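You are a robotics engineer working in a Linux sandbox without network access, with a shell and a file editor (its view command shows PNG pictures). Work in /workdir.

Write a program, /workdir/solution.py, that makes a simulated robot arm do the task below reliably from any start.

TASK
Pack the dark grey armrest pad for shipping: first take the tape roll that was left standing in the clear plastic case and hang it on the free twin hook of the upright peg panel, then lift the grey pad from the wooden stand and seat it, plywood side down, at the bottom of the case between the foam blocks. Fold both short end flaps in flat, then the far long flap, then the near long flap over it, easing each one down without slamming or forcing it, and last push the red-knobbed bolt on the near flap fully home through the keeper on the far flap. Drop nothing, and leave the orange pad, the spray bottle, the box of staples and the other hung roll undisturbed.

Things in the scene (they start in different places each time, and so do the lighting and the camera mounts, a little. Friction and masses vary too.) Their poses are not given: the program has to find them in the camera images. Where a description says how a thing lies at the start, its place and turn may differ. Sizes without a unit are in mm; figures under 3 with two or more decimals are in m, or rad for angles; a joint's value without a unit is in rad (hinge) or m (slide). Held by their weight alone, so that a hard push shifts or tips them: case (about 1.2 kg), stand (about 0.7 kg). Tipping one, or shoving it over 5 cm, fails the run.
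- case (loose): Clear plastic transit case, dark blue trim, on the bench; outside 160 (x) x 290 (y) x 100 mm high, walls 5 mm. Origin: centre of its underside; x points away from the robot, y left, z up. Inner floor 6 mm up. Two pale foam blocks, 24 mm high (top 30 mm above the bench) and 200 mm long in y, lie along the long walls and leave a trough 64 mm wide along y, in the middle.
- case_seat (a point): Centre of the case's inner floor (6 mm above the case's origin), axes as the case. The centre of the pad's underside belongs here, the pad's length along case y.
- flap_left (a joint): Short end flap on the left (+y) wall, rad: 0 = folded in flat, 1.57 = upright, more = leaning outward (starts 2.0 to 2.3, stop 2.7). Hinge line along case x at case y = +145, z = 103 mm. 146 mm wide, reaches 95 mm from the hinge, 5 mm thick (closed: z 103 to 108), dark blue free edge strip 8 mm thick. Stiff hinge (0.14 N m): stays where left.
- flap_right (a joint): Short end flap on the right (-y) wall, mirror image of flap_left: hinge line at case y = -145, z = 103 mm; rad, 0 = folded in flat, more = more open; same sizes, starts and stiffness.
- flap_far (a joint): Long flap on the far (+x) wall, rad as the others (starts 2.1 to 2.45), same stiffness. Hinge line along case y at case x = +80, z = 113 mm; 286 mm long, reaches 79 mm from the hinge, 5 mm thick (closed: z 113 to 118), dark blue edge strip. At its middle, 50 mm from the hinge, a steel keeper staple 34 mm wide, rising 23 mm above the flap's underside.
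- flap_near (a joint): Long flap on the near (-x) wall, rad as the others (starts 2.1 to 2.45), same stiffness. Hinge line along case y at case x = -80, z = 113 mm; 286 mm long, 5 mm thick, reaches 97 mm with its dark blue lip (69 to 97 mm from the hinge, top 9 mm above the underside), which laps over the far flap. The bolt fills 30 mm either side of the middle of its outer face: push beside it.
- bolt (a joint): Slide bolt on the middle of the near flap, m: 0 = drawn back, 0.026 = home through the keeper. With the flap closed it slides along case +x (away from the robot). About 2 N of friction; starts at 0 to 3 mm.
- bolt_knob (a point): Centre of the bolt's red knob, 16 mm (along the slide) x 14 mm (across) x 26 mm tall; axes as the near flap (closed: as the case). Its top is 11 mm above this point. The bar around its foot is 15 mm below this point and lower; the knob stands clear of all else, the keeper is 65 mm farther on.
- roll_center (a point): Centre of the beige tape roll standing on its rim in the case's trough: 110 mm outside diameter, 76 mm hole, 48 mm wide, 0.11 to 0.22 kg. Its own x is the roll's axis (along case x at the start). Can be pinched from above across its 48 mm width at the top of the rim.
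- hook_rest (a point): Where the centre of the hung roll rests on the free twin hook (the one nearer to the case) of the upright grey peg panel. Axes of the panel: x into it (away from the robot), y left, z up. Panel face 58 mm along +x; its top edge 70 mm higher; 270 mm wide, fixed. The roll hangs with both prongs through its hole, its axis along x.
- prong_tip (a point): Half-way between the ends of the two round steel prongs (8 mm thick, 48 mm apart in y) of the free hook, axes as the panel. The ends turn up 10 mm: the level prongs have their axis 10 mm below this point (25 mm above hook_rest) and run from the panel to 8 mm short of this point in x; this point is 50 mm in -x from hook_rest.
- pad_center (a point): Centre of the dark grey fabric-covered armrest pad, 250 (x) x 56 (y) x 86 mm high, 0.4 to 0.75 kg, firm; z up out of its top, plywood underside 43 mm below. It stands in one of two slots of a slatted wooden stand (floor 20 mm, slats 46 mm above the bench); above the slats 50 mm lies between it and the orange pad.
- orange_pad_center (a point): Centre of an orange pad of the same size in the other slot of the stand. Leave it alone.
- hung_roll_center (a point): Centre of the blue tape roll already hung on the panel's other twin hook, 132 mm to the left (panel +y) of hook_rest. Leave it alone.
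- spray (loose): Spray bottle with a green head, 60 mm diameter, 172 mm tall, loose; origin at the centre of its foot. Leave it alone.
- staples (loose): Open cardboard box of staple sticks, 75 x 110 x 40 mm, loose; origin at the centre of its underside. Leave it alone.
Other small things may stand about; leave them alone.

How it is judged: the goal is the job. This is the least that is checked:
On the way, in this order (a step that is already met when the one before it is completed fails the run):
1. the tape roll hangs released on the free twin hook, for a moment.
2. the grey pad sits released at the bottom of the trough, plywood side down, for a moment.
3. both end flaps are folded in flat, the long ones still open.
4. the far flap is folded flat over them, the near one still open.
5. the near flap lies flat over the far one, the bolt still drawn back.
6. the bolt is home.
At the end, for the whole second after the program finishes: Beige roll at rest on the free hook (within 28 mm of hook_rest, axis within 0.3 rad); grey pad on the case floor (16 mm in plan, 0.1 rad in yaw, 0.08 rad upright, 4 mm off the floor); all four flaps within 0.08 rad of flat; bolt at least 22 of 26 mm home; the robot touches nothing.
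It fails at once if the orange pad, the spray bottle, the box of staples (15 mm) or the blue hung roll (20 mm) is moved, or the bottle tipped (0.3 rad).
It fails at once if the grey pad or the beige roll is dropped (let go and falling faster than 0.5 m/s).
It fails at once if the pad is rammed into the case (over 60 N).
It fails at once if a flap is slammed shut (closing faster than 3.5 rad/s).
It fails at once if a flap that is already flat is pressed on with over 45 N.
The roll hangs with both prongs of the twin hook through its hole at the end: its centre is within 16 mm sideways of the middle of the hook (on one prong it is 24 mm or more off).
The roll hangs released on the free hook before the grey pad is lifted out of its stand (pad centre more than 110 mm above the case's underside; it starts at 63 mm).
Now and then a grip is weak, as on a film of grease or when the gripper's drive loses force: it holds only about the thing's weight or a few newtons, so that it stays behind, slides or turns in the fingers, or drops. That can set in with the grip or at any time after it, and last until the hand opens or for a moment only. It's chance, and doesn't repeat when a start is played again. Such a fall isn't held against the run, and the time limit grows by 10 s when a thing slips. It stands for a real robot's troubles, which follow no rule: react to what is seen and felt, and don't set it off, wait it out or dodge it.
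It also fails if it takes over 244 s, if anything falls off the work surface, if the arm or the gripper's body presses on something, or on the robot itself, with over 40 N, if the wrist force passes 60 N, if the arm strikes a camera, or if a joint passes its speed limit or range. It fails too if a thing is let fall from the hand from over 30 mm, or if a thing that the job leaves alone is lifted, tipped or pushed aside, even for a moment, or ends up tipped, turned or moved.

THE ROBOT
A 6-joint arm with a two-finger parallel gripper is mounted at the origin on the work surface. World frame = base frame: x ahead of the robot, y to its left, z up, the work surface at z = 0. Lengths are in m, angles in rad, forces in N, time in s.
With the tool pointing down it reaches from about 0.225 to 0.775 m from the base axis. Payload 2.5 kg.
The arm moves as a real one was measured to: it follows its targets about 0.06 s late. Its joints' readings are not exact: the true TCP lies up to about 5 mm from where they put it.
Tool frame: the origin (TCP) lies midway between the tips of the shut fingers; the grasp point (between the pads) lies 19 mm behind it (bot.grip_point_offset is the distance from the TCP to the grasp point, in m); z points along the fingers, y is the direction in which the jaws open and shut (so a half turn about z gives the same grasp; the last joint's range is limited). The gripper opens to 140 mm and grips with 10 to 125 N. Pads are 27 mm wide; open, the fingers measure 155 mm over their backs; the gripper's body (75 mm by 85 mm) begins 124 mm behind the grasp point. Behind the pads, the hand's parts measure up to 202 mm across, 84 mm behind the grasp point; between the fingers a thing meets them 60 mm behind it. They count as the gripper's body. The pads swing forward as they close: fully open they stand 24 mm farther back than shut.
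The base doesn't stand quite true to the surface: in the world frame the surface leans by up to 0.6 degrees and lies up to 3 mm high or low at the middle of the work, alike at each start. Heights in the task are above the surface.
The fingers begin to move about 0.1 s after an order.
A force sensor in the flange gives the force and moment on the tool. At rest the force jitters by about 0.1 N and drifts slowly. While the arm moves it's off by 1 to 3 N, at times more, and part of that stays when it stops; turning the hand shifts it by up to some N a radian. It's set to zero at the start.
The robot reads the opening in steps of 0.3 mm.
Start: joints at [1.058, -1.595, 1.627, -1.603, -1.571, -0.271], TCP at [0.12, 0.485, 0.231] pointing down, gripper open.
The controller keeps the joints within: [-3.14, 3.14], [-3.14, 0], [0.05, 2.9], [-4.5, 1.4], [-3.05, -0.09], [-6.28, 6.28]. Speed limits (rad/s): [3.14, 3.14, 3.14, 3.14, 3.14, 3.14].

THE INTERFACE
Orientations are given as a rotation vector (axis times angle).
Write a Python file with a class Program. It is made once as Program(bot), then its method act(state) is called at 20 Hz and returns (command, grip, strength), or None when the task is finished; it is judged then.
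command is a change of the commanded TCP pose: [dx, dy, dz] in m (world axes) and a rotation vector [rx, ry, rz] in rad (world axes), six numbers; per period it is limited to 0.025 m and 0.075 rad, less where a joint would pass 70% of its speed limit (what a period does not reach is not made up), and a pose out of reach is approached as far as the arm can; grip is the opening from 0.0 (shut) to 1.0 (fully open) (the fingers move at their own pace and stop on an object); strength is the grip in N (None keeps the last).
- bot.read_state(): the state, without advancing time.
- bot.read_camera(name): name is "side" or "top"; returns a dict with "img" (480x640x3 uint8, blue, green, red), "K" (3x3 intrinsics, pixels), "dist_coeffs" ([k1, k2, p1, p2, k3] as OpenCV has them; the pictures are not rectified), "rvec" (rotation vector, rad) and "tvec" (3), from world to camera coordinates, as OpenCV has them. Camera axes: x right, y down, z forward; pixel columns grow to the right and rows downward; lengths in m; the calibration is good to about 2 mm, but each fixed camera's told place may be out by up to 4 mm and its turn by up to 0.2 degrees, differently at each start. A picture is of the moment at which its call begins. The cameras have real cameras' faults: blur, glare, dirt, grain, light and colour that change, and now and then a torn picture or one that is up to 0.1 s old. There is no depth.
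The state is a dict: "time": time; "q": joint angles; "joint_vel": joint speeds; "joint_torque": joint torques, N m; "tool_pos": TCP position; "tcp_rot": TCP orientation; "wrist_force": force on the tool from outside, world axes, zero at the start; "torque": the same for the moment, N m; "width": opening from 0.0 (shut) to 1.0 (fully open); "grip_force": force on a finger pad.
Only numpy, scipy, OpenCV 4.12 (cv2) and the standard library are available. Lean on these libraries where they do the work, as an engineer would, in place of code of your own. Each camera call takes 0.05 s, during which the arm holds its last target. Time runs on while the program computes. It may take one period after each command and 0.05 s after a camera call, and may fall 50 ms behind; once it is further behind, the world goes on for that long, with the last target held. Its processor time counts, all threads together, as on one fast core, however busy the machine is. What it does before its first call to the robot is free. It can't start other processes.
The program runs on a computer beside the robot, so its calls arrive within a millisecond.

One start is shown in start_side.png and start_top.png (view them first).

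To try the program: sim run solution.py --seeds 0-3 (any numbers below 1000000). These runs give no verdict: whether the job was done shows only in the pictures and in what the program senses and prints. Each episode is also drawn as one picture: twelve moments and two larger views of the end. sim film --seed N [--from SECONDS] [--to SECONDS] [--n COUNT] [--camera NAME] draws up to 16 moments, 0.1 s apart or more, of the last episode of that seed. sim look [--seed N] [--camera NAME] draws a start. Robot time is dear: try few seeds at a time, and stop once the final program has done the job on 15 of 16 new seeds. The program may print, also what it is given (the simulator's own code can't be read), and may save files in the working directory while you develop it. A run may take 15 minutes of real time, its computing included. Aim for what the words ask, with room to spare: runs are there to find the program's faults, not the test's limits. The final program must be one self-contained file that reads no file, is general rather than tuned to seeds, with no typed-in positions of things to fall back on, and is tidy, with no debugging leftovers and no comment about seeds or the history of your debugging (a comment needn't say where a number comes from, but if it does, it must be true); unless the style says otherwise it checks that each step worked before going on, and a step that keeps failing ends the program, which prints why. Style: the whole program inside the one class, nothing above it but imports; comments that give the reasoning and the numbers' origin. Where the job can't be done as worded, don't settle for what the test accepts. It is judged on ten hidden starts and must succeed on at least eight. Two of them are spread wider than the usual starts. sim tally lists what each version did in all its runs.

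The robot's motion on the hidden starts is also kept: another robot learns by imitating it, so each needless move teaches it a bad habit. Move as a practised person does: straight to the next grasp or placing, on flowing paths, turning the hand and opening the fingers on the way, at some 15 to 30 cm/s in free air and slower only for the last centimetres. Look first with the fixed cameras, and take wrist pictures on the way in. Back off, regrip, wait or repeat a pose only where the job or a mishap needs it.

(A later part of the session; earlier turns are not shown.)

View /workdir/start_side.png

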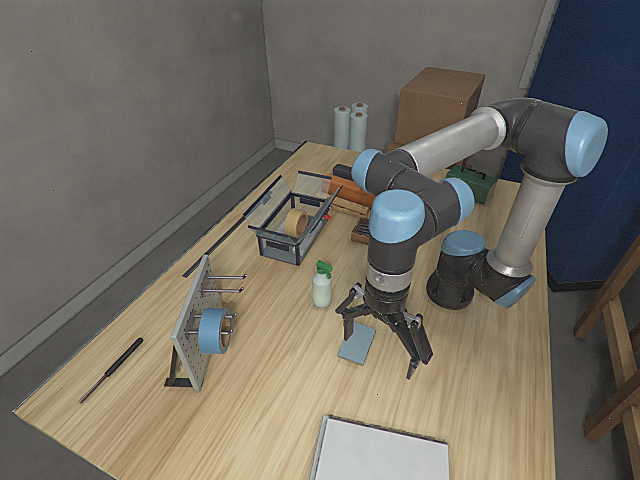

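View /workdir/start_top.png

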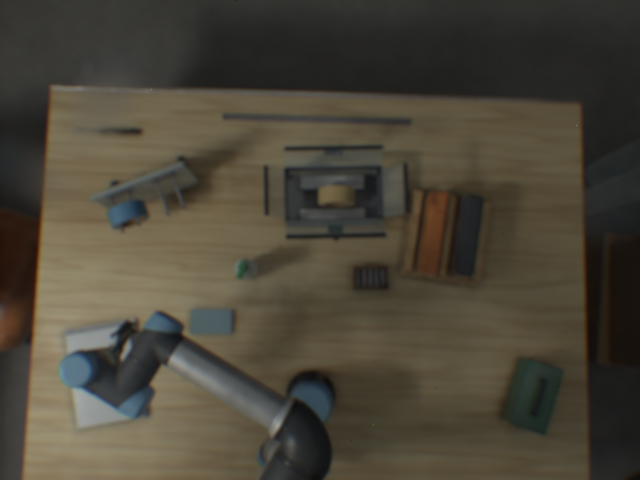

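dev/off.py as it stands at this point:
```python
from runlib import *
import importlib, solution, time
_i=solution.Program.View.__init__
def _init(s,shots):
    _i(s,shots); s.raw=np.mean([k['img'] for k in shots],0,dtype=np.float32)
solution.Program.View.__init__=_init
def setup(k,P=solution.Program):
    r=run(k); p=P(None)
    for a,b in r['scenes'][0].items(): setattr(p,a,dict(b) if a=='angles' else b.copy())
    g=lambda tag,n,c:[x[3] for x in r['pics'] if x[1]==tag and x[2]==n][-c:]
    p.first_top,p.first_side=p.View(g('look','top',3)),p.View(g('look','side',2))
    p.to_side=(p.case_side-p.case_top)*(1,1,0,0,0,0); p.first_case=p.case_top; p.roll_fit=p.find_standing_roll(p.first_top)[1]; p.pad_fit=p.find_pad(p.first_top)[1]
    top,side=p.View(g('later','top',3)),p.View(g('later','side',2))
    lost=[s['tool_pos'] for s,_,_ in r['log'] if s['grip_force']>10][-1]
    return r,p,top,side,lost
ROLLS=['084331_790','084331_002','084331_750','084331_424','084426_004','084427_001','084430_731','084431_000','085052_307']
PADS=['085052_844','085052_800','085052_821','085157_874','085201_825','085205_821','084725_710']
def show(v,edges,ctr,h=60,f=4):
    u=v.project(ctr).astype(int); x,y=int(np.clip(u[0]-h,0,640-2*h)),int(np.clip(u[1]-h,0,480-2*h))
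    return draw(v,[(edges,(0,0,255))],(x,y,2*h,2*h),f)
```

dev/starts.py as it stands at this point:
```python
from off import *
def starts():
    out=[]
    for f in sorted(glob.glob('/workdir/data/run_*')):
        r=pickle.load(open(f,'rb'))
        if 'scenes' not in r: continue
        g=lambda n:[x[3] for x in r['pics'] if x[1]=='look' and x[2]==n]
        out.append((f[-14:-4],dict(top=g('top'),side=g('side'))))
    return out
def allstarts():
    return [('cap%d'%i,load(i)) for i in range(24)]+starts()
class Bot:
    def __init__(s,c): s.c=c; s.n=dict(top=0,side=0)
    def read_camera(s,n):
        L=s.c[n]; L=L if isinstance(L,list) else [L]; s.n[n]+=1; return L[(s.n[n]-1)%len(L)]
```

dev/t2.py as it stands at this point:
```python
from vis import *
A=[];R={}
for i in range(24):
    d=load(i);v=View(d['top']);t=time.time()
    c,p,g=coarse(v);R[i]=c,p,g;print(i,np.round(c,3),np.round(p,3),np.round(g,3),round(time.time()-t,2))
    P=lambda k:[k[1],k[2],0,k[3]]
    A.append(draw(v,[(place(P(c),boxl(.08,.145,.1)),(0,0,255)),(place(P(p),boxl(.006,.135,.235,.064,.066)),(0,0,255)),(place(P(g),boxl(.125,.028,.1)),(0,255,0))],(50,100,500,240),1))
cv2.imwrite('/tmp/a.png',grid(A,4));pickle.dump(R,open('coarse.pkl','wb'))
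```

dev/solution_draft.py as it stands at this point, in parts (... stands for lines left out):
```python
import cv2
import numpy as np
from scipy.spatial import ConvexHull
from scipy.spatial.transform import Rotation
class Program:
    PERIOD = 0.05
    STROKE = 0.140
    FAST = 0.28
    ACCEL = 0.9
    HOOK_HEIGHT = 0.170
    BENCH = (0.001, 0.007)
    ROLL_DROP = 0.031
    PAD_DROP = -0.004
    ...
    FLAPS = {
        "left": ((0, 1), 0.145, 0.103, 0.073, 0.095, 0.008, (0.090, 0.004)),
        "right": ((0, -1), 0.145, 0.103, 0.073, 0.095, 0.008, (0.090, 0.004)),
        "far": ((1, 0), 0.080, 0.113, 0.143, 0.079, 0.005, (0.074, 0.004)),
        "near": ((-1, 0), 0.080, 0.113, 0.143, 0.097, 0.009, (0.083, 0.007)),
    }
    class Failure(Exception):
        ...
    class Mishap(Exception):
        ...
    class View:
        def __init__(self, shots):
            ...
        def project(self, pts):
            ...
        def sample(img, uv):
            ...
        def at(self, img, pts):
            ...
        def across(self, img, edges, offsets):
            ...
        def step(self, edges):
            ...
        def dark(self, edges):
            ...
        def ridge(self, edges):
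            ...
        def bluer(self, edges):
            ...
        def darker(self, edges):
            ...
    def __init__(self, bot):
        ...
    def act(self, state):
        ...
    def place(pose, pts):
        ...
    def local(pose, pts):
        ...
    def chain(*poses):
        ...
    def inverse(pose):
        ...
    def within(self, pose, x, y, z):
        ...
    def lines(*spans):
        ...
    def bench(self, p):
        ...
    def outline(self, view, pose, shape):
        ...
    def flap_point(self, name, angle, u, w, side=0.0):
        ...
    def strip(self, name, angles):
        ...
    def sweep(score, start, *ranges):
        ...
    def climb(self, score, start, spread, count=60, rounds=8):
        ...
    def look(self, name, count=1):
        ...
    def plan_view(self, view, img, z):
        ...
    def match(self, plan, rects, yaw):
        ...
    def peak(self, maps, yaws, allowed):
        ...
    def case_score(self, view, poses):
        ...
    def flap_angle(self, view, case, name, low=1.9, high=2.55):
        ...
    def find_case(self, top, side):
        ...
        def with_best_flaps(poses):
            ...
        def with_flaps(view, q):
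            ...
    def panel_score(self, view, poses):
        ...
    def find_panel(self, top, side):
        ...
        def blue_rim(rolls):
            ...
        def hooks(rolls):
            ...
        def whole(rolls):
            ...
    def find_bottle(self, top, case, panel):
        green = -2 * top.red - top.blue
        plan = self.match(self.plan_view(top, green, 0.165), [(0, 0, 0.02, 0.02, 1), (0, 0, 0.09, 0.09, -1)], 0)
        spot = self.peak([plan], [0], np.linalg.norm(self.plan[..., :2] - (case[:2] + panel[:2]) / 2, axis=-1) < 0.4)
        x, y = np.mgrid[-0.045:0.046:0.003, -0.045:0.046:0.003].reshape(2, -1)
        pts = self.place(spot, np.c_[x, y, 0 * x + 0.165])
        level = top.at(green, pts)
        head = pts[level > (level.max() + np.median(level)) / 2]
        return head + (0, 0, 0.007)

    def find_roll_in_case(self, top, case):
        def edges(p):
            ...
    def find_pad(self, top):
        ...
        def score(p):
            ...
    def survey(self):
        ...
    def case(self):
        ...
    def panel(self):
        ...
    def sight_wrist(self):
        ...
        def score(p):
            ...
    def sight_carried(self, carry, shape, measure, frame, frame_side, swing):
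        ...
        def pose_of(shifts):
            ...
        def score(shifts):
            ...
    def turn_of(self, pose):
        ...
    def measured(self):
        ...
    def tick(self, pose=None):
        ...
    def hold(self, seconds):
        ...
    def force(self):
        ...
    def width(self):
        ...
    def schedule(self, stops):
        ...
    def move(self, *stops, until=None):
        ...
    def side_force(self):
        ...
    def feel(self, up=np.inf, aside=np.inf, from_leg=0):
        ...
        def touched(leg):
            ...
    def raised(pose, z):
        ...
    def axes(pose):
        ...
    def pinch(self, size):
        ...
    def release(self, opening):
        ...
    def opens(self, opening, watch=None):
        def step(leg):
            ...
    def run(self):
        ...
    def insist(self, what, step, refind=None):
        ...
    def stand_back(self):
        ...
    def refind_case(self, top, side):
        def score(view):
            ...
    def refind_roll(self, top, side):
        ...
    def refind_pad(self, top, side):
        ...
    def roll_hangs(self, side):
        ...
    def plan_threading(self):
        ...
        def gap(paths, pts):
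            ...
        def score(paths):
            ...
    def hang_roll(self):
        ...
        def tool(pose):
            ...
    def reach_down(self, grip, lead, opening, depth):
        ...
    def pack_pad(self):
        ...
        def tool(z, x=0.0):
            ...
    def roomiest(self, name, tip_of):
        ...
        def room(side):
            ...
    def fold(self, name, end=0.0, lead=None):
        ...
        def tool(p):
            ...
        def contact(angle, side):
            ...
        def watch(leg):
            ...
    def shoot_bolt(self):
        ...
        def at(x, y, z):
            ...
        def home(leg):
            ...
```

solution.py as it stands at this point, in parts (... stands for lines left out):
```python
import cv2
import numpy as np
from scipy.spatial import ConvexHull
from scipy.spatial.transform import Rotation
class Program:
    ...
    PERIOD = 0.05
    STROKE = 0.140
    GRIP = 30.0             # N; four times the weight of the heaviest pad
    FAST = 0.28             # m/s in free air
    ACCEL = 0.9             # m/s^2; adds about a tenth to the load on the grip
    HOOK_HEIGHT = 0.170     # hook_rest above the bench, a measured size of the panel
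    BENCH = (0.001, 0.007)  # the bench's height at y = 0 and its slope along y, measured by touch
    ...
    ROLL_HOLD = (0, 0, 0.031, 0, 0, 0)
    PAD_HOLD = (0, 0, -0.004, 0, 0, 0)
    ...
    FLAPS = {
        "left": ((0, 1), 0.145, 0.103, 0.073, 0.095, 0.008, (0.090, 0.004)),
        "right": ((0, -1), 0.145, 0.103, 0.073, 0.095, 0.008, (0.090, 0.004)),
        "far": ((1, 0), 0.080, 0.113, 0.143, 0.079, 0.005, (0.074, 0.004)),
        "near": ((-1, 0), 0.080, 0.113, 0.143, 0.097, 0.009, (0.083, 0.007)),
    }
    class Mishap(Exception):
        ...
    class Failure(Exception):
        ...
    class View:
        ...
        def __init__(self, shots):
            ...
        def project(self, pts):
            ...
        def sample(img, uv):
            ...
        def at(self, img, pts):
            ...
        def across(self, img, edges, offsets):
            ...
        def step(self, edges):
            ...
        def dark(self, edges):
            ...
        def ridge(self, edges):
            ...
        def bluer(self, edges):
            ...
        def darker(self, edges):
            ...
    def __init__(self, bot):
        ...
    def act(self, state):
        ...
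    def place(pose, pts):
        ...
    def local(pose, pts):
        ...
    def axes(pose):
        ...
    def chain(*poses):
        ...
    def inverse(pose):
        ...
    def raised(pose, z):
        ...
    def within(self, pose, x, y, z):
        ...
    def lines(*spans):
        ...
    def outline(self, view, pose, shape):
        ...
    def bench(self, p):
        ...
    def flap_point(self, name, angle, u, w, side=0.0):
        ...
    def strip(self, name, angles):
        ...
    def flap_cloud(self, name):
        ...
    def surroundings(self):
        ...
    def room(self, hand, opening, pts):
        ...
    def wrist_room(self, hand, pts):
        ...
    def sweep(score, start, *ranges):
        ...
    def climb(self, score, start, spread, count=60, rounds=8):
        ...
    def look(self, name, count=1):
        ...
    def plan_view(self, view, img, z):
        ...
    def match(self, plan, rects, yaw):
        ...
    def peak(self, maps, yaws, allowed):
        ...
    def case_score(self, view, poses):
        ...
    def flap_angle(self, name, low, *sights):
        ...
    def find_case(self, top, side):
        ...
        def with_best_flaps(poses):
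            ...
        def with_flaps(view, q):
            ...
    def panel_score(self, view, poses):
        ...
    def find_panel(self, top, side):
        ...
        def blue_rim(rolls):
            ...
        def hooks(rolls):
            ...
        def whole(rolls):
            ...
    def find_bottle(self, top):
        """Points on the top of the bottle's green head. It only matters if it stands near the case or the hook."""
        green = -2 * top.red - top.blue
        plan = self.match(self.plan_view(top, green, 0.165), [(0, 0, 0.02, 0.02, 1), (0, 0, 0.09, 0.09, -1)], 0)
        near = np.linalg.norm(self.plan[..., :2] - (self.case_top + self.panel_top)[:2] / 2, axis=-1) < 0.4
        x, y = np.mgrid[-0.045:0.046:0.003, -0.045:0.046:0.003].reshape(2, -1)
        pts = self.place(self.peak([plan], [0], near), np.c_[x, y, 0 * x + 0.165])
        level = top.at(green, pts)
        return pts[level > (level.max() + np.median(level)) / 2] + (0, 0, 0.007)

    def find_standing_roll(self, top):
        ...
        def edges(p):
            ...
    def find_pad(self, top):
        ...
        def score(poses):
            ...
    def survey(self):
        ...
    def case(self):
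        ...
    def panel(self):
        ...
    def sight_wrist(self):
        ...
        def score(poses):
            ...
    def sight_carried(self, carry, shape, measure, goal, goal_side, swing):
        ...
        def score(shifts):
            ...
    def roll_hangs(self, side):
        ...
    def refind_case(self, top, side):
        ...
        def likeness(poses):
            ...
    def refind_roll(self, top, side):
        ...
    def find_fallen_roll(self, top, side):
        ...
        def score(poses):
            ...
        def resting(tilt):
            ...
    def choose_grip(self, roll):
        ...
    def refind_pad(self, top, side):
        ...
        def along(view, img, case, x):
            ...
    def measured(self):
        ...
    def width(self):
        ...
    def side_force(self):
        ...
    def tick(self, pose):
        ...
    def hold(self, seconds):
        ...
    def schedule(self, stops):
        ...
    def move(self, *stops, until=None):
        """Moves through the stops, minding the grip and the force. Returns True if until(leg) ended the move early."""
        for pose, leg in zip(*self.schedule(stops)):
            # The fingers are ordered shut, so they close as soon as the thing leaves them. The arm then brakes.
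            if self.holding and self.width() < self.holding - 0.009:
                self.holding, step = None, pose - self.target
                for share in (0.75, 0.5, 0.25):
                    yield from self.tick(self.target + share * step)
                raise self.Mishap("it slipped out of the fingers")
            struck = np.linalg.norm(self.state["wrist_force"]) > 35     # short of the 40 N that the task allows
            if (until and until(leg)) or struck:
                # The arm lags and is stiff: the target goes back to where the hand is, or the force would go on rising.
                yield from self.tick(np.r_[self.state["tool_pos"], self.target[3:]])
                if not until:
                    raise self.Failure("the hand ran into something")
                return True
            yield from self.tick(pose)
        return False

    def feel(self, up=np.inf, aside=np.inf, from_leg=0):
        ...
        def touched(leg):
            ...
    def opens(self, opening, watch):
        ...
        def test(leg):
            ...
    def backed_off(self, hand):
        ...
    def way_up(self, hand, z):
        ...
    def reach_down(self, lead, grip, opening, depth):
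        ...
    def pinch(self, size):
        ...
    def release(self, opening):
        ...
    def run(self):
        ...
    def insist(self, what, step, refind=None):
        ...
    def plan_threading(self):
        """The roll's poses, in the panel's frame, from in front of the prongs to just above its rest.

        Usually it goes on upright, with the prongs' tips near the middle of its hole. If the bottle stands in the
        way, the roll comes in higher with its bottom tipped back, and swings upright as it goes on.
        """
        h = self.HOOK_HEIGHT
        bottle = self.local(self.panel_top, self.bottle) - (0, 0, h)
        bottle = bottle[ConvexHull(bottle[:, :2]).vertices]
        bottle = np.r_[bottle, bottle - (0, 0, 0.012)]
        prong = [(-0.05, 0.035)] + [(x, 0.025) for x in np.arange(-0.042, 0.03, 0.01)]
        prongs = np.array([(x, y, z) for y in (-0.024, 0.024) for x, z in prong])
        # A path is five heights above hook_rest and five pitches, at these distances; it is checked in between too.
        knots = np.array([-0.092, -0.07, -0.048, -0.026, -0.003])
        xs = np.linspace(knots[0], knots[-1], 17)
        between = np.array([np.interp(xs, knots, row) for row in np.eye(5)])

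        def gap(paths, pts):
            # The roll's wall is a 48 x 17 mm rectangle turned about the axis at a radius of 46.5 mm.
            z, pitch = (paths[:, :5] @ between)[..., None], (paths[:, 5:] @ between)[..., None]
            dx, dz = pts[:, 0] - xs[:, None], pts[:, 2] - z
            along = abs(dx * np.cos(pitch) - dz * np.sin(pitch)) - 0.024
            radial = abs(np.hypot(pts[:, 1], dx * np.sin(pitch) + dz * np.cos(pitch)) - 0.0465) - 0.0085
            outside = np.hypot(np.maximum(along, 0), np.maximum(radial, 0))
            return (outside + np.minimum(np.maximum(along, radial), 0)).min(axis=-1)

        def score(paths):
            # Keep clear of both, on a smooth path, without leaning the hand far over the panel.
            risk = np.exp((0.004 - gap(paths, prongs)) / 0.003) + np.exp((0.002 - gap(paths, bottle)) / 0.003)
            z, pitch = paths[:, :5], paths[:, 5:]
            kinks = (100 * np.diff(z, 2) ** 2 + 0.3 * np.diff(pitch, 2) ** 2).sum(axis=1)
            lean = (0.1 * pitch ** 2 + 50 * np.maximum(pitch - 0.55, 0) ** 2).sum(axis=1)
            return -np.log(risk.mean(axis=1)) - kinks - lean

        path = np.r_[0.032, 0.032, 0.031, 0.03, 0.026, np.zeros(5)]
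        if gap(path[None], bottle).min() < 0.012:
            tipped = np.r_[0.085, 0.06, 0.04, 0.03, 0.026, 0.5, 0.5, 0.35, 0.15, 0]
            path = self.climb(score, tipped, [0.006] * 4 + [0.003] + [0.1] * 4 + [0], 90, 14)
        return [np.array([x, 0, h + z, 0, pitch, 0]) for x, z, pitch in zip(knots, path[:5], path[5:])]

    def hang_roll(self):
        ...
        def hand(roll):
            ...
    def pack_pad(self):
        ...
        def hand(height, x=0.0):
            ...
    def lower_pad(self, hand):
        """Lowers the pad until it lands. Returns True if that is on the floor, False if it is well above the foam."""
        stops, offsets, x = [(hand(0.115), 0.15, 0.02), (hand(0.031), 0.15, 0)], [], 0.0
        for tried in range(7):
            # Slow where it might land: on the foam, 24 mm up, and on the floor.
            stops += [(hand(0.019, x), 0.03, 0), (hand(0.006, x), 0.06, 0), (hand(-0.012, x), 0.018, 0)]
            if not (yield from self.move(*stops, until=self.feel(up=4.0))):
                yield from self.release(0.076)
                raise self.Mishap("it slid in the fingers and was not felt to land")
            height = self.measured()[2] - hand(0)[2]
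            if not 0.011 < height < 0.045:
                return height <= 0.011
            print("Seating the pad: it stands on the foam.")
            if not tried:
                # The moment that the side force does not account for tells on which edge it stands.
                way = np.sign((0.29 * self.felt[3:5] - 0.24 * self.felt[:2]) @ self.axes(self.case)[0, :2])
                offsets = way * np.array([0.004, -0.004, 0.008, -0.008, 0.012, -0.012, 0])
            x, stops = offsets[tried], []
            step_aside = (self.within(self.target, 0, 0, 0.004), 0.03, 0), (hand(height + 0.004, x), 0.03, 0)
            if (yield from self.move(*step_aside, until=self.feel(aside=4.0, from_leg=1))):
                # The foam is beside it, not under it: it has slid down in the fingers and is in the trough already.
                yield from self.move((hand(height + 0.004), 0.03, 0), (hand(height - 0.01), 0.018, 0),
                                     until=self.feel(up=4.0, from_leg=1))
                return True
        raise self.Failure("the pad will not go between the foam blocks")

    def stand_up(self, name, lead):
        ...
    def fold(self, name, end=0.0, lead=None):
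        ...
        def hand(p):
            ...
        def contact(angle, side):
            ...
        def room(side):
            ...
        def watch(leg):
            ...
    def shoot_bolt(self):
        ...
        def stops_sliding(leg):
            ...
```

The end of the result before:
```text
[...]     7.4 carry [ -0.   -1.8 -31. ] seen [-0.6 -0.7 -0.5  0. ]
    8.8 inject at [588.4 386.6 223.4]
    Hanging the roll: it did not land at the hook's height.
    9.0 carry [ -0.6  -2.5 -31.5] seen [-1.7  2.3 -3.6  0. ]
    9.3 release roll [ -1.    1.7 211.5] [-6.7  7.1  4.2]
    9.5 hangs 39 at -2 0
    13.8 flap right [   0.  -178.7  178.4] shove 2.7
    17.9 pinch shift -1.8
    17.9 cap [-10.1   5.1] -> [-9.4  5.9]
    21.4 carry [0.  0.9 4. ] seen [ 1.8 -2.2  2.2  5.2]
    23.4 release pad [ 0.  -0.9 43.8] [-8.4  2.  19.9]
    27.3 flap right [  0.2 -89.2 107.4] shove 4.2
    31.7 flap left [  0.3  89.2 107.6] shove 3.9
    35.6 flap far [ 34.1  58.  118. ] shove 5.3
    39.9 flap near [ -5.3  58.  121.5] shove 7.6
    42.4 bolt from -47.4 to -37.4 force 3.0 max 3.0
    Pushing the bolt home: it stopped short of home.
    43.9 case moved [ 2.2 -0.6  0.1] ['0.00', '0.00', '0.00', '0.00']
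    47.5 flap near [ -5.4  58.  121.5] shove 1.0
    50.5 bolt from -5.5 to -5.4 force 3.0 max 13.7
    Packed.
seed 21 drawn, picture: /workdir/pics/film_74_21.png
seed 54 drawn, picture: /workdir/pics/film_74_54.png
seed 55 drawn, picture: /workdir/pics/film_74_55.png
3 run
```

```bash
cd /workdir/dev && cat > t35.py <<'E'
from off import *
p=solution.Program(None)
def loc(k,t0,t1,ev=1,frame='panel'):
    r=run(k); s=r['scenes'][-1]; P=np.r_[(s['panel_top']-s['error'])[:3],s['panel_side'][3:]] if frame=='panel' else s['case_top']-s['error']
    for st,tg,op in r['log'][::ev]:
        if t0<=st['time']<=t1:
            R=p.axes(P); print('%.2f'%st['time'],(p.local(P,st['tool_pos'])*1000).round(1),'pitch %.2f'%tg[4],'w %.1f'%(st['width']*140),'F',(R@st['wrist_force']).round(1),'T',(R@st['torque']).round(2))
loc('093141_595',7.7,9.9); print(); loc('093141_595',11.6,14.4,2); print(); loc('093141_595',16.5,19.4,2)
print(); loc('093141_864',19.5,21,1,'case')
r=run('093141_595'); print([(round(s['time'],2),round(float(np.linalg.norm(s['wrist_force'])))) for s,_,_ in r['log'] if np.linalg.norm(s['wrist_force'])>22])
E
python3 t35.py; cd ..; sim film --seed 21 --from 8.4 --to 10.4 --n 8 --camera side; sim film --seed 54 --from 19.5 --to 20.7 --n 8 --camera side
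```

```text
7.72 [-79.5   3.1 282.7] pitch 0.43 w 46.9 F [-0.3  1.1 -2.4] T [-0.06 -1.19 -0.03]
7.82 [-79.3   3.1 282.5] pitch 0.44 w 46.9 F [-0.9  1.2 -0.8] T [-0.05 -0.94 -0.  ]
7.87 [-78.7   3.1 282. ] pitch 0.45 w 46.9 F [-1.1  1.4 -0.1] T [-0.04 -0.85 -0.02]
7.92 [-77.4   3.  280.6] pitch 0.46 w 46.9 F [-0.6  1.3 -1. ] T [-0.   -0.97 -0.04]
7.97 [-75.6   3.  278.5] pitch 0.47 w 46.9 F [-0.5  1.6 -2.2] T [-0.   -1.11 -0.04]
8.02 [-73.5   2.9 276.3] pitch 0.48 w 46.9 F [-1.2  0.2 -1.7] T [-0.02 -1.19 -0.05]
8.07 [-71.4   2.9 274.2] pitch 0.50 w 46.9 F [-1.4 -0.  -2.5] T [-0.   -1.2  -0.01]
8.12 [-69.1   2.8 272.2] pitch 0.51 w 46.9 F [-1.5  1.7 -3. ] T [-0.04 -1.25 -0.06]
8.17 [-66.8   2.8 270.3] pitch 0.52 w 46.9 F [ 1.4  1.2 -1.9] T [-0.04 -1.23 -0.  ]
8.22 [-64.4   2.8 268.5] pitch 0.53 w 46.9 F [ 0.2  0.6 -1.7] T [-0.02 -1.28 -0.02]
8.27 [-62.    2.8 266.6] pitch 0.54 w 46.9 F [ 0.3  0.6 -1.9] T [-0.02 -1.31 -0.01]
8.32 [-59.3   2.8 264.5] pitch 0.54 w 46.9 F [ 0.1  0.3 -1.7] T [-0.04 -1.36 -0.05]
8.37 [-56.3   2.8 262.2] pitch 0.53 w 46.9 F [-0.8 -0.6 -2.4] T [-0.01 -1.44 -0.05]
8.42 [-53.2   2.8 259.7] pitch 0.53 w 46.9 F [-0.5  0.  -2. ] T [-0.04 -1.46 -0.04]
8.47 [-50.2   2.8 257.3] pitch 0.52 w 46.9 F [-1.1 -0.4 -1.8] T [-0.03 -1.44 -0.02]
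8.52 [-47.4   2.8 254.9] pitch 0.51 w 46.9 F [-0.8  1.1 -1.5] T [-0.03 -1.36 -0.01]
8.57 [-44.7   2.8 252.7] pitch 0.50 w 46.9 F [ 0.3  0.3 -2.1] T [-0.02 -1.34 -0.04]
8.62 [-42.    2.8 250.6] pitch 0.48 w 46.9 F [-0.2 -0.  -2.8] T [-0.01 -1.35 -0.03]
8.67 [-39.6   2.8 248.6] pitch 0.47 w 46.9 F [-0.4  0.2 -3.1] T [-0.03 -1.35 -0.02]
8.72 [-37.5   2.8 246.9] pitch 0.45 w 46.9 F [-0.3  0.5 -3.5] T [-0.   -1.36 -0.04]
8.77 [-35.9   2.8 245.6] pitch 0.43 w 46.9 F [ 0.   0.7 -2.5] T [-0.05 -1.3  -0.02]
8.82 [-34.7   2.8 244.6] pitch 0.42 w 46.9 F [-0.8  0.3 -2.5] T [-0.02 -1.25 -0.02]
8.87 [-34.    2.8 244.1] pitch 0.40 w 46.9 F [-0.5  1.2 -2.6] T [-0.02 -1.16 -0.02]
8.92 [-33.5   2.8 243.8] pitch 0.38 w 46.9 F [-0.6  0.9 -1.2] T [-0.03 -1.09 -0.02]
8.97 [-33.1   2.8 243.4] pitch 0.36 w 46.9 F [-0.7  0.5 -2. ] T [-0.02 -1.04 -0.04]
9.02 [-32.7   2.8 243.1] pitch 0.34 w 46.9 F [-0.9  1.5 -2.2] T [-0.03 -1.01 -0.07]
9.07 [-32.2   2.8 242.7] pitch 0.33 w 46.9 F [-0.6  0.6 -1.5] T [-0.05 -0.95 -0.04]
9.12 [-31.8   2.8 242.4] pitch 0.31 w 46.9 F [-0.3  0.7 -2.2] T [-0.03 -0.91 -0.03]
9.17 [-31.3   2.8 242. ] pitch 0.29 w 46.9 F [ 0.6  1.  -1.6] T [-0.02 -0.84 -0.01]
9.22 [-30.9   2.8 241.6] pitch 0.27 w 46.9 F [ 1.   2.4 -1.7] T [-0.04 -0.8  -0.01]
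9.27 [-30.5   2.8 241.2] pitch 0.25 w 46.9 F [ 0.1  0.7 -1.2] T [-0.03 -0.76 -0.  ]
9.32 [-30.    2.8 240.9] pitch 0.24 w 46.9 F [-0.4  0.8 -1.7] T [-0.   -0.74 -0.02]
9.37 [-29.6   2.8 240.5] pitch 0.22 w 46.9 F [-0.4  1.6 -1.3] T [-0.05 -0.66 -0.02]
9.42 [-29.1   2.8 240.1] pitch 0.20 w 46.9 F [-0.6  0.7 -1.5] T [ 0.06 -0.54 -0.05]
9.47 [-28.7   2.9 239.8] pitch 0.18 w 46.9 F [-0.5  1.   1.2] T [ 0.16 -0.25 -0.11]
9.52 [-28.3   2.9 239.5] pitch 0.17 w 46.9 F [-0.3  1.7  2.5] T [ 0.25  0.03 -0.16]
9.57 [-27.8   3.  239.2] pitch 0.17 w 46.9 F [-0.   2.4  4.8] T [ 0.3   0.34 -0.18]
9.62 [-27.6   3.  239.1] pitch 0.17 w 46.9 F [-1.1  1.5  4.3] T [ 0.25  0.32 -0.12]
9.67 [-28.    3.1 239.6] pitch 0.18 w 46.9 F [-1.1  1.7  1.8] T [ 0.25  0.09 -0.11]
9.72 [-28.3   3.1 239.6] pitch 0.20 w 46.9 F [-0.9  1.8 -0.1] T [ 0.2  -0.17 -0.09]
9.77 [-28.6   2.9 239.8] pitch 0.22 w 46.9 F [-0.8  1.9 -1.3] T [ 0.18 -0.44 -0.1 ]
9.82 [-28.8   2.7 240.1] pitch 0.24 w 46.9 F [-0.1  1.7 -2.6] T [ 0.14 -0.61 -0.08]
9.87 [-29.1   2.5 240.3] pitch 0.26 w 46.9 F [ 0.5  1.7 -2.1] T [ 0.14 -0.68 -0.05]

11.62 [-81.2  -0.2 281.2] pitch 0.44 w 46.9 F [-0.9  1.7 -1.9] T [-0.03 -0.96 -0.02]
11.72 [-78.9  -0.3 279.6] pitch 0.46 w 46.9 F [-1.4  1.3 -2.1] T [ 0.   -0.96 -0.02]
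11.82 [-74.3  -0.6 276.1] pitch 0.49 w 46.9 F [-0.7  0.8 -0.5] T [-0.05 -1.19 -0.04]
11.92 [-69.6  -0.7 272.4] pitch 0.51 w 46.9 F [-1.5  0.9 -2.6] T [-0.01 -1.24 -0.02]
12.02 [-64.8  -0.8 268.8] pitch 0.53 w 46.9 F [-0.7  2.  -1.1] T [-0.04 -1.27 -0.02]
12.12 [-59.6  -0.8 264.8] pitch 0.54 w 46.9 F [-1.8 -0.2 -0.7] T [-0.02 -1.37 -0.04]
12.22 [-53.5  -0.8 260. ] pitch 0.52 w 46.9 F [-0.7  1.4 -2.2] T [-0.04 -1.44 -0.03]
12.32 [-47.8  -0.8 255.2] pitch 0.51 w 46.9 F [-0.7  0.6 -2.1] T [-0.04 -1.4  -0.04]
12.42 [-42.5  -0.7 251. ] pitch 0.48 w 46.9 F [-2.8  2.  -2. ] T [ 0.42 -0.68 -0.24]
12.52 [-38.   -0.7 247.2] pitch 0.45 w 46.9 F [-0.5  0.6 -1.8] T [ 0.1  -1.26 -0.05]
12.62 [-35.2  -0.7 245. ] pitch 0.41 w 46.9 F [-2.1  0.8 -2.1] T [-0.   -1.26 -0.07]
12.72 [-34.1  -0.8 244.1] pitch 0.38 w 46.9 F [-1.   1.8 -1.7] T [-0.02 -1.08 -0.04]
12.82 [-33.2  -0.7 243.4] pitch 0.34 w 46.9 F [ 0.3  1.5 -1.4] T [-0.03 -0.98 -0.03]
12.92 [-32.4  -0.7 242.7] pitch 0.31 w 46.9 F [-0.3  0.9 -1.9] T [-0.03 -0.9  -0.05]
13.02 [-31.5  -0.7 241.9] pitch 0.27 w 46.9 F [ 0.3  0.6 -1.1] T [ 0.09 -0.67 -0.03]
13.12 [-30.6  -0.7 241.2] pitch 0.24 w 46.9 F [-0.7  1.3  1.4] T [ 0.26 -0.27 -0.11]
13.22 [-29.7  -0.6 240.6] pitch 0.20 w 46.9 F [-1.3  1.5  4.3] T [ 0.35  0.11 -0.19]
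13.32 [-28.8  -0.6 240. ] pitch 0.16 w 46.9 F [-0.3  2.4  6.2] T [ 0.41  0.43 -0.2 ]
13.42 [-27.8  -0.6 239.4] pitch 0.13 w 46.9 F [0.6 3.3 7.7] T [ 0.36  0.51 -0.16]
13.52 [-26.8  -0.6 238.7] pitch 0.09 w 46.9 F [-0.4  2.1  8.1] T [ 0.24  0.44 -0.14]
13.62 [-25.2  -0.6 237.4] pitch 0.06 w 46.9 F [-0.5  1.3  6. ] T [ 0.17  0.27 -0.06]
13.72 [-21.8  -0.7 234.8] pitch 0.04 w 46.9 F [-0.7  1.1  9.1] T [-0.09  0.28 -0.03]
13.82 [-16.6  -0.7 231.7] pitch 0.02 w 46.9 F [ 0.4 -0.   9.8] T [-0.27  0.05 -0.  ]
13.92 [-11.   -0.4 227.9] pitch 0.01 w 46.9 F [ 1.3  5.8 14.5] T [ 1.61  0.38 -0.01]
14.02 [-11.   -0.3 227. ] pitch 0.03 w 46.6 F [ 0.9  1.  -1.8] T [ 0.18  0.11 -0.  ]
14.12 [-14.1   0.2 229.5] pitch 0.05 w 46.6 F [ 1.4  0.  -1.5] T [-0.02 -0.06  0.02]
14.22 [-19.1   1.1 232.6] pitch 0.08 w 46.6 F [ 0.   1.1 -1.5] T [ 0.01 -0.09 -0.01]
14.32 [-23.4   1.8 235.5] pitch 0.11 w 46.6 F [-1.3  0.3 -1.1] T [ 0.03 -0.14 -0.01]

16.57 [-79.6   3.5 279.6] pitch 0.46 w 46.6 F [-2.2 -0.1 -1.6] T [-0.01 -0.97 -0.02]
16.67 [-75.2   5.3 275.5] pitch 0.48 w 46.6 F [ 0.2  0.6 -1.4] T [ 0.01 -1.13 -0.02]
16.77 [-70.6   6.4 271.5] pitch 0.50 w 46.6 F [-1.3  0.3 -1.9] T [-0.01 -1.21 -0.05]
16.87 [-65.9   6.6 267.8] pitch 0.53 w 46.6 F [-2.4  0.7 -0.8] T [-0.02 -1.28 -0.05]
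16.97 [-61.    6.7 264.1] pitch 0.54 w 46.6 F [-0.1  0.5 -1.8] T [-0.   -1.32 -0.02]
17.07 [-55.1   6.7 259.4] pitch 0.53 w 46.6 F [-1.   0.9 -1.8] T [-0.   -1.46 -0.03]
17.17 [-49.2   6.6 254.6] pitch 0.51 w 46.6 F [ 0.4  0.3 -2. ] T [-0.01 -1.45 -0.06]
17.27 [-43.8   6.7 250.2] pitch 0.49 w 46.6 F [-0.8  0.4 -2.2] T [-0.   -1.35 -0.03]
17.37 [-38.9   6.7 246.3] pitch 0.46 w 46.6 F [-0.6  1.7 -3. ] T [-0.01 -1.34 -0.03]
17.47 [-35.5   6.7 243.5] pitch 0.43 w 46.6 F [ 0.6  1.1 -2.6] T [-0.02 -1.28 -0.02]
17.57 [-33.9   6.7 242.3] pitch 0.39 w 46.6 F [ 0.   0.6 -2.1] T [-0.02 -1.13 -0.04]
17.67 [-33.    6.7 241.7] pitch 0.36 w 46.6 F [ 0.   0.4 -2. ] T [-0.02 -1.01 -0.  ]
17.77 [-32.    6.7 241. ] pitch 0.32 w 46.6 F [-1.1 -0.2 -1.6] T [ 0.   -0.93 -0.03]
17.87 [-31.1   6.7 240.3] pitch 0.28 w 46.6 F [-0.9  1.5 -1.6] T [-0.   -0.83 -0.06]
17.97 [-30.2   6.7 239.5] pitch 0.25 w 46.6 F [-0.2  0.2 -0.5] T [ 0.16 -0.59 -0.06]
18.07 [-29.2   6.8 238.8] pitch 0.21 w 46.6 F [-0.   1.3  0.5] T [ 0.22 -0.4  -0.1 ]
18.17 [-28.3   6.8 238.1] pitch 0.18 w 46.6 F [-1.   2.3  0.8] T [ 0.2  -0.29 -0.12]
18.27 [-27.3   6.8 237.4] pitch 0.14 w 46.6 F [-0.7  1.3  0.8] T [ 0.22 -0.2  -0.09]
18.37 [-26.4   6.8 236.7] pitch 0.11 w 46.6 F [-0.8  0.9  0.7] T [ 0.19 -0.15 -0.09]
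18.47 [-25.1   6.8 235.8] pitch 0.08 w 46.6 F [-0.3  1.   1.3] T [ 0.18 -0.02 -0.04]
18.57 [-22.4   6.8 233.9] pitch 0.05 w 46.6 F [-0.4  1.   0.7] T [ 0.11  0.04 -0.05]
18.67 [-18.1   6.8 230.8] pitch 0.03 w 46.6 F [-0.4  1.1 -0.5] T [ 0.08 -0.05  0.01]
18.77 [-12.7   6.7 226.8] pitch 0.01 w 46.6 F [ 0.5 -0.1 -1.7] T [-0.02 -0.08  0.01]
18.87 [ -7.4   6.7 222.6] pitch 0.00 w 46.6 F [ 0.1  0.7 -1.3] T [-0.04 -0.07 -0.04]
18.97 [ -4.1   6.7 216.3] pitch 0.00 w 46.6 F [ 1.2  0.9 -1.5] T [-0.01 -0.05 -0.  ]
19.07 [ -3.6   6.7 209.8] pitch 0.00 w 46.6 F [ 0.5  0.6 -1.3] T [-0.01  0.   -0.02]
19.17 [ -3.6   6.7 205. ] pitch 0.00 w 46.6 F [ 0.7  1.1 -2.4] T [-0.01  0.01  0.  ]
19.27 [ -3.6   6.7 202. ] pitch 0.00 w 46.6 F [ 0.7  0.6 -0.1] T [0.22 0.05 0.01]
19.37 [ -3.2   7.2 201. ] pitch 0.00 w 46.6 F [0.3 3.9 6.4] T [ 1.34 -0.01  0.1 ]

19.50 [ -0.4  -0.5 122.9] pitch 0.00 w 55.3 F [-0.1  0.3 -6.4] T [-0.05 -0.04  0.03]
19.55 [ -0.4  -0.5 115.4] pitch 0.00 w 55.3 F [ 0.8 -1.1 -4.9] T [-0.1  -0.05  0.05]
19.60 [ -0.4  -0.5 108. ] pitch 0.00 w 55.3 F [ 0.8 -0.6 -5. ] T [-0.1  -0.06  0.04]
19.65 [ -0.4  -0.5 100.5] pitch 0.00 w 55.3 F [ 1.2 -0.  -5.3] T [-0.07 -0.05  0.04]
19.70 [-0.4 -0.5 93. ] pitch 0.00 w 55.3 F [-0.9 -0.1 -5.1] T [-0.08 -0.02 -0.01]
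19.75 [-0.2 -0.6 86. ] pitch 0.00 w 57.8 F [ 1.7  0.4 -0.6] T [-0.01 -0.27  0.03]
19.80 [-0.6 -0.4 81.6] pitch 0.00 w 58.1 F [-0.   1.6 -4.8] T [-0.2  -0.53 -0.04]
19.85 [-0.8 -0.4 83.8] pitch 0.00 w 58.1 F [1.9 0.3 0.8] T [ 0.01 -0.01  0.06]
19.90 [-0.2 -0.6 86.3] pitch 0.00 w 58.1 F [0.6 0.5 0.5] T [ 0.01 -0.04  0.05]
19.95 [-0.2 -0.6 87.7] pitch 0.00 w 58.1 F [ 0.7 -0.5 -0.7] T [-0.02 -0.01  0.03]
20.00 [-0.2 -0.6 89. ] pitch 0.00 w 58.1 F [ 0.1 -0.1 -0.2] T [0.01 0.01 0.02]
20.05 [ 0.2 -0.6 89.6] pitch 0.00 w 58.1 F [ 0.2 -0.2  0.1] T [0.   0.03 0.02]
20.10 [ 0.9 -0.6 89.1] pitch 0.00 w 58.1 F [ 0.6 -0.6 -1.1] T [0.01 0.   0.05]
20.15 [ 2.2 -0.9 89. ] pitch 0.00 w 48.5 F [-9.   6.1 60.9] T [ 2.35  5.39 -0.18]
20.20 [ 3.6 -0.9 89.8] pitch 0.00 w 44.9 F [-4.   5.1 32.8] T [ 1.63  3.35 -0.11]
20.25 [ 4.5 -1.1 90.9] pitch 0.00 w 35.9 F [15.4  1.5 31.3] T [ 0.97 -5.85  0.02]
20.30 [ 6.6 -1.4 92.7] pitch 0.00 w 21.9 F [14.2  2.8 30.9] T [ 0.84 -4.36 -0.01]
20.35 [ 6.3 -1.5 92.6] pitch 0.00 w 21.9 F [16.   3.5 37.8] T [ 1.19 -5.5  -0.01]
20.40 [ 6.6 -1.4 93. ] pitch 0.00 w 21.4 F [10.7  1.7 18.4] T [ 0.5  -5.93 -0.01]
[(36.67, 49), (36.73, 38)]
picture: /workdir/pics/part_1_21.png
picture: /workdir/pics/part_2_54.png
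```

```bash
cd /workdir/dev && cat > t36.py <<'E'
from starts import *
import sys
def gaps(p,th,pts):
    P=np.concatenate([np.linspace(a,b,12) for a,b in zip(th,th[1:])]+[np.linspace(th[-1],p.raised(th[-1],.17),4)]); out=[]
    for q in P:
        x,y,z=p.local(q,pts).T; a=abs(x)-.024; r=abs(np.hypot(y,z)-.0465)-.0085
        out.append((np.hypot(np.maximum(a,0),np.maximum(r,0))+np.minimum(np.maximum(a,r),0)).min())
    return np.array(out)
pr=np.array([(x,y,z) for y in(-.024,.024) for x,z in [(-.05+.002*i,.205-.0025*i) for i in range(4)]+[(x,.195) for x in np.arange(-.042,.05,.003)]])
def report(p,name):
    t=time.process_time(); th=p.plan_threading(); t=time.process_time()-t
    b=p.local(p.panel_top,p.bottle); gb=gaps(p,th,b); gp=gaps(p,th,pr)[:-4]-.004
    print(name,'bottle',(b.mean(0)[:2]*1000).round(),'x..%.0f'%(b[:,0].max()*1000),'gap bottle %.1f prong %.1f'%(gb.min()*1000,gp.min()*1000),'z',(np.array(th)[:,2]*1000).round(),'pitch',np.array(th)[:,4].round(2),'%.2fs'%t)
if __name__=='__main__':
  for i in (21,18,22,7):
    p=solution.Program(Bot(load(i))); p.survey(); report(p,'cap%d'%i)
    if i==21:
        top,side=p.first_top,p.first_side; E=np.repeat(p.bottle[ConvexHull(p.bottle[:,:2]).vertices],2,axis=0); E=np.roll(E,1,0)
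        cv2.imwrite('/tmp/a.png',np.hstack([show(top,E-(0,0,.007),p.bottle.mean(0),25,12),show(side,E+(p.panel_side-p.panel_top)[:3]*(1,1,0),p.bottle.mean(0),30,10)]))
  x,y=np.mgrid[-.024:.025:.003,-.009:.01:.003].reshape(2,-1)
  for c in ((-.085,-.04),(-.09,-.02),(-.095,0),(-.11,0),(-.13,0)):
    for a in (0,.8,1.57):
        p.bottle=p.place(p.panel_top,p.place([*c,.172,a,0,0],np.c_[x,y,0*x])); p.bottle[:,2]=.172+p.panel_top[2]; report(p,'syn%.1f'%a)
E
python3 t36.py
```

View /tmp/a.png

```text
cap21 bottle [-83. -43.] x..-63 gap bottle 2.4 prong 2.8 z [255. 237. 220. 208. 193.] pitch [0.42 0.55 0.49 0.07 0.  ] 0.04s
cap18 bottle [-128.  -49.] x..-106 gap bottle 19.5 prong 9.5 z [240. 217. 200. 196. 194.] pitch [0.51 0.52 0.37 0.17 0.  ] 0.04s
cap22 bottle [-65. -82.] x..-54 gap bottle 13.4 prong 9.1 z [202. 202. 201. 200. 196.] pitch [0. 0. 0. 0. 0.] 0.00s
cap7 bottle [-126. -109.] x..-111 gap bottle 42.9 prong 9.1 z [202. 202. 201. 200. 196.] pitch [0. 0. 0. 0. 0.] 0.00s
syn0.0 bottle [-85. -40.] x..-61 gap bottle 0.1 prong 0.9 z [251. 237. 222. 209. 194.] pitch [ 0.49  0.55  0.43 -0.02  0.  ] 0.03s
syn0.8 bottle [-85. -40.] x..-62 gap bottle -0.8 prong 0.6 z [257. 242. 225. 208. 194.] pitch [ 0.43  0.55  0.53 -0.    0.  ] 0.03s
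syn1.6 bottle [-85. -40.] x..-76 gap bottle -0.1 prong 1.1 z [256. 241. 224. 202. 190.] pitch [0.48 0.55 0.52 0.04 0.  ] 0.04s
syn0.0 bottle [-90. -20.] x..-66 gap bottle -3.3 prong -1.9 z [255. 241. 225. 208. 196.] pitch [ 0.49  0.55  0.36 -0.1   0.  ] 0.03s
syn0.8 bottle [-90. -20.] x..-67 gap bottle -2.9 prong -2.0 z [256. 241. 225. 209. 195.] pitch [ 0.46  0.55  0.35 -0.07  0.  ] 0.04s
syn1.6 bottle [-90. -20.] x..-81 gap bottle -1.5 prong 0.3 z [257. 241. 221. 198. 191.] pitch [ 0.49  0.55  0.36 -0.02  0.  ] 0.04s
syn0.0 bottle [-95.   0.] x..-71 gap bottle -2.3 prong -0.8 z [253. 242. 225. 206. 196.] pitch [ 0.53  0.55  0.46 -0.03  0.  ] 0.04s
syn0.8 bottle [-95.   0.] x..-72 gap bottle -1.6 prong -0.6 z [249. 241. 225. 206. 192.] pitch [0.49 0.55 0.43 0.01 0.  ] 0.03s
syn1.6 bottle [-95.   0.] x..-86 gap bottle -0.6 prong 3.4 z [261. 238. 216. 196. 190.] pitch [0.51 0.56 0.43 0.06 0.  ] 0.04s
syn0.0 bottle [-110.   -0.] x..-86 gap bottle 0.1 prong 2.1 z [263. 240. 219. 196. 190.] pitch [0.49 0.55 0.43 0.04 0.  ] 0.04s
syn0.8 bottle [-110.   -0.] x..-87 gap bottle 1.3 prong 2.4 z [260. 240. 218. 197. 190.] pitch [0.5  0.56 0.44 0.05 0.  ] 0.04s
syn1.6 bottle [-110.   -0.] x..-101 gap bottle 5.3 prong 7.1 z [257. 232. 210. 195. 194.] pitch [0.45 0.56 0.56 0.24 0.  ] 0.04s
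syn0.0 bottle [-130.   -0.] x..-106 gap bottle 6.0 prong 6.5 z [265. 234. 204. 195. 194.] pitch [0.54 0.56 0.36 0.18 0.  ] 0.03s
syn0.8 bottle [-130.   -0.] x..-107 gap bottle 7.2 prong 6.8 z [263. 234. 204. 195. 194.] pitch [0.55 0.56 0.38 0.18 0.  ] 0.04s
syn1.6 bottle [-130.   -0.] x..-121 gap bottle 11.7 prong 9.1 z [249. 221. 200. 196. 195.] pitch [0.55 0.55 0.37 0.19 0.  ] 0.03s
```

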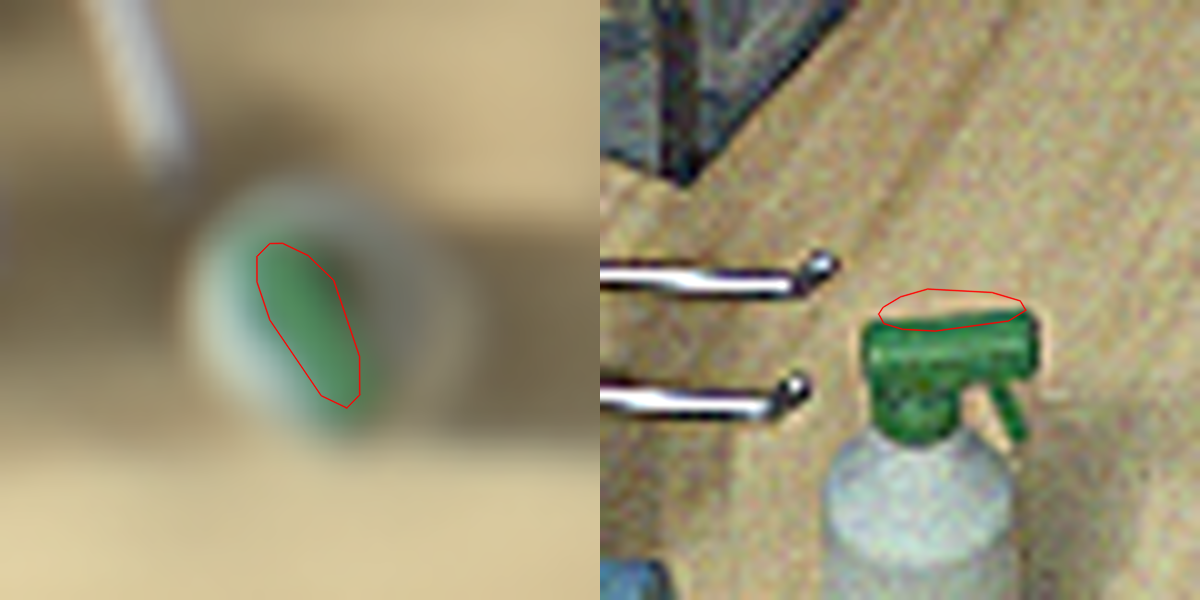

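```bash
cd /workdir && python3 - <<'E'
s=open('solution.py').read()
def rep(a,b,n=1):
    global s
    assert s.count(a)==n,(s.count(a),a); s=s.replace(a,b)
rep('''        return pts[level > (level.max() + np.median(level)) / 2] + (0, 0, 0.007)''','''        head = pts[level > (level.max() + np.median(level)) / 2]
        # The blur takes about 4 mm off each end of it.
        return head + 0.18 * (head - head.mean(axis=0)) + (0, 0, 0.007)''')
rep("knots = np.array([-0.092, -0.07, -0.048, -0.026, -0.003])","knots = np.array([-0.092, -0.068, -0.044, -0.02, -0.003])")
rep("tipped = np.r_[0.085, 0.06, 0.04, 0.03, 0.026, 0.5, 0.5, 0.35, 0.15, 0]","tipped = np.r_[0.075, 0.06, 0.045, 0.031, 0.026, 0.5, 0.5, 0.5, 0.4, 0]")
rep("[0.006] * 4 + [0.003] + [0.1] * 4 + [0], 90, 14)","[0.005] * 4 + [0.003] + [0.06] * 4 + [0], 120, 16)")
rep("risk = np.exp((0.004 - gap(paths, prongs)) / 0.003) + np.exp((0.002 - gap(paths, bottle)) / 0.003)","risk = np.exp((0.004 - gap(paths, prongs)) / 0.003) + np.exp((0.001 - gap(paths, bottle)) / 0.003)")
rep("        xs = np.linspace(knots[0], knots[-1], 17)","        xs = np.linspace(knots[0], knots[-1], 25)")
rep("# Keep clear of both, on a smooth path,","# Keep clear of the prongs (4 mm in radius) and the bottle, on a smooth path,\n            #")
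rep('''            # without leaning''','''            # without leaning''')
rep("(hand(0.006, x), 0.06, 0)","(hand(0.006, x), 0.04, 0)")
rep('''                self.holding, step = None, pose - self.target
''','''                self.opening, self.holding, step = self.holding + 0.02, None, pose - self.target
''')
rep("so they close as soon as the thing leaves them. The arm then brakes.","so they close as soon as the thing leaves them: let go, and brake.")
open('solution.py','w').write(s)
E
cd dev; python3 t36.py
```

```text
cap21 bottle [-83. -43.] x..-60 gap bottle 2.9 prong 2.6 z [254. 236. 219. 206. 192.] pitch [0.45 0.55 0.55 0.29 0.  ] 0.15s
cap18 bottle [-128.  -49.] x..-102 gap bottle 19.3 prong 9.5 z [244. 216. 200. 195. 195.] pitch [0.49 0.54 0.4  0.15 0.  ] 0.15s
cap22 bottle [-65. -82.] x..-52 gap bottle 14.4 prong 9.2 z [243. 218. 200. 195. 195.] pitch [0.49 0.55 0.43 0.18 0.  ] 0.12s
cap7 bottle [-126. -109.] x..-109 gap bottle 40.2 prong 9.0 z [202. 202. 201. 200. 196.] pitch [0. 0. 0. 0. 0.] 0.00s
syn0.0 bottle [-85. -40.] x..-61 gap bottle 1.3 prong 1.6 z [250. 236. 221. 207. 192.] pitch [0.44 0.55 0.55 0.25 0.  ] 0.13s
syn0.8 bottle [-85. -40.] x..-62 gap bottle 2.0 prong 1.4 z [260. 240. 221. 208. 190.] pitch [0.44 0.55 0.55 0.38 0.  ] 0.11s
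syn1.6 bottle [-85. -40.] x..-76 gap bottle 1.8 prong 1.8 z [259. 240. 220. 203. 188.] pitch [0.47 0.56 0.56 0.3  0.  ] 0.10s
syn0.0 bottle [-90. -20.] x..-66 gap bottle -0.8 prong -0.5 z [255. 241. 225. 209. 195.] pitch [0.47 0.55 0.56 0.25 0.  ] 0.09s
syn0.8 bottle [-90. -20.] x..-67 gap bottle -0.9 prong -0.5 z [259. 242. 225. 208. 195.] pitch [0.49 0.55 0.56 0.27 0.  ] 0.11s
syn1.6 bottle [-90. -20.] x..-81 gap bottle 1.3 prong 2.0 z [262. 240. 220. 200. 192.] pitch [0.5  0.56 0.56 0.25 0.  ] 0.11s
syn0.0 bottle [-95.   0.] x..-71 gap bottle -1.3 prong 0.3 z [255. 241. 224. 205. 195.] pitch [0.47 0.56 0.56 0.2  0.  ] 0.11s
syn0.8 bottle [-95.   0.] x..-72 gap bottle -0.7 prong 0.5 z [259. 241. 223. 205. 194.] pitch [0.46 0.56 0.56 0.23 0.  ] 0.11s
syn1.6 bottle [-95.   0.] x..-86 gap bottle 0.6 prong 4.8 z [260. 234. 213. 195. 190.] pitch [0.46 0.56 0.56 0.22 0.  ] 0.11s
syn0.0 bottle [-110.   -0.] x..-86 gap bottle 2.7 prong 3.3 z [261. 238. 217. 196. 192.] pitch [0.44 0.56 0.56 0.2  0.  ] 0.11s
syn0.8 bottle [-110.   -0.] x..-87 gap bottle 3.9 prong 3.5 z [261. 237. 216. 196. 190.] pitch [0.45 0.56 0.56 0.22 0.  ] 0.11s
syn1.6 bottle [-110.   -0.] x..-101 gap bottle 3.9 prong 7.2 z [259. 229. 204. 194. 194.] pitch [0.51 0.56 0.51 0.21 0.  ] 0.11s
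syn0.0 bottle [-130.   -0.] x..-106 gap bottle 7.1 prong 7.0 z [260. 230. 203. 194. 195.] pitch [0.52 0.56 0.45 0.19 0.  ] 0.12s
syn0.8 bottle [-130.   -0.] x..-107 gap bottle 8.3 prong 7.3 z [260. 230. 202. 194. 195.] pitch [0.49 0.56 0.48 0.2  0.  ] 0.11s
syn1.6 bottle [-130.   -0.] x..-121 gap bottle 12.1 prong 9.1 z [246. 219. 201. 195. 194.] pitch [0.51 0.55 0.45 0.17 0.  ] 0.11s
```

```bash
cd /workdir && sed -i 's/if gap(path\[None\], bottle).min() < 0.012:/if gap(path[None], bottle).min() < 0.009:/' solution.py && cp solution.py /tmp/keep.py && sed -i 's/pitch - 0.55, 0/pitch - 0.75, 0/' solution.py && (cd dev; python3 t36.py | head -12); cp /tmp/keep.py solution.py
```

```text
cap21 bottle [-83. -43.] x..-60 gap bottle 3.0 prong 2.5 z [255. 238. 220. 206. 192.] pitch [0.5  0.69 0.63 0.29 0.  ] 0.19s
cap18 bottle [-128.  -49.] x..-102 gap bottle 19.8 prong 9.4 z [244. 217. 200. 195. 195.] pitch [0.51 0.57 0.42 0.15 0.  ] 0.16s
cap22 bottle [-65. -82.] x..-52 gap bottle 10.2 prong 9.0 z [202. 202. 201. 200. 196.] pitch [0. 0. 0. 0. 0.] 0.00s
cap7 bottle [-126. -109.] x..-109 gap bottle 40.2 prong 9.0 z [202. 202. 201. 200. 196.] pitch [0. 0. 0. 0. 0.] 0.00s
syn0.0 bottle [-85. -40.] x..-61 gap bottle 2.3 prong 1.5 z [246. 237. 222. 207. 192.] pitch [0.47 0.73 0.7  0.37 0.  ] 0.09s
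syn0.8 bottle [-85. -40.] x..-62 gap bottle 1.7 prong 1.4 z [255. 241. 223. 207. 192.] pitch [0.44 0.66 0.66 0.4  0.  ] 0.14s
syn1.6 bottle [-85. -40.] x..-76 gap bottle 1.4 prong 2.8 z [254. 244. 222. 200. 192.] pitch [0.5  0.74 0.7  0.28 0.  ] 0.10s
syn0.0 bottle [-90. -20.] x..-66 gap bottle -0.9 prong -0.3 z [246. 241. 225. 208. 195.] pitch [0.48 0.7  0.62 0.25 0.  ] 0.11s
syn0.8 bottle [-90. -20.] x..-67 gap bottle -1.0 prong -0.3 z [247. 242. 226. 208. 195.] pitch [0.5  0.7  0.65 0.26 0.  ] 0.09s
syn1.6 bottle [-90. -20.] x..-81 gap bottle 2.0 prong 3.1 z [250. 242. 221. 198. 193.] pitch [0.54 0.74 0.64 0.2  0.  ] 0.12s
syn0.0 bottle [-95.   0.] x..-71 gap bottle -1.4 prong 0.6 z [249. 241. 224. 206. 195.] pitch [0.51 0.71 0.6  0.19 0.  ] 0.09s
syn0.8 bottle [-95.   0.] x..-72 gap bottle -0.2 prong 0.9 z [250. 241. 224. 204. 196.] pitch [0.49 0.71 0.63 0.21 0.  ] 0.11s
```

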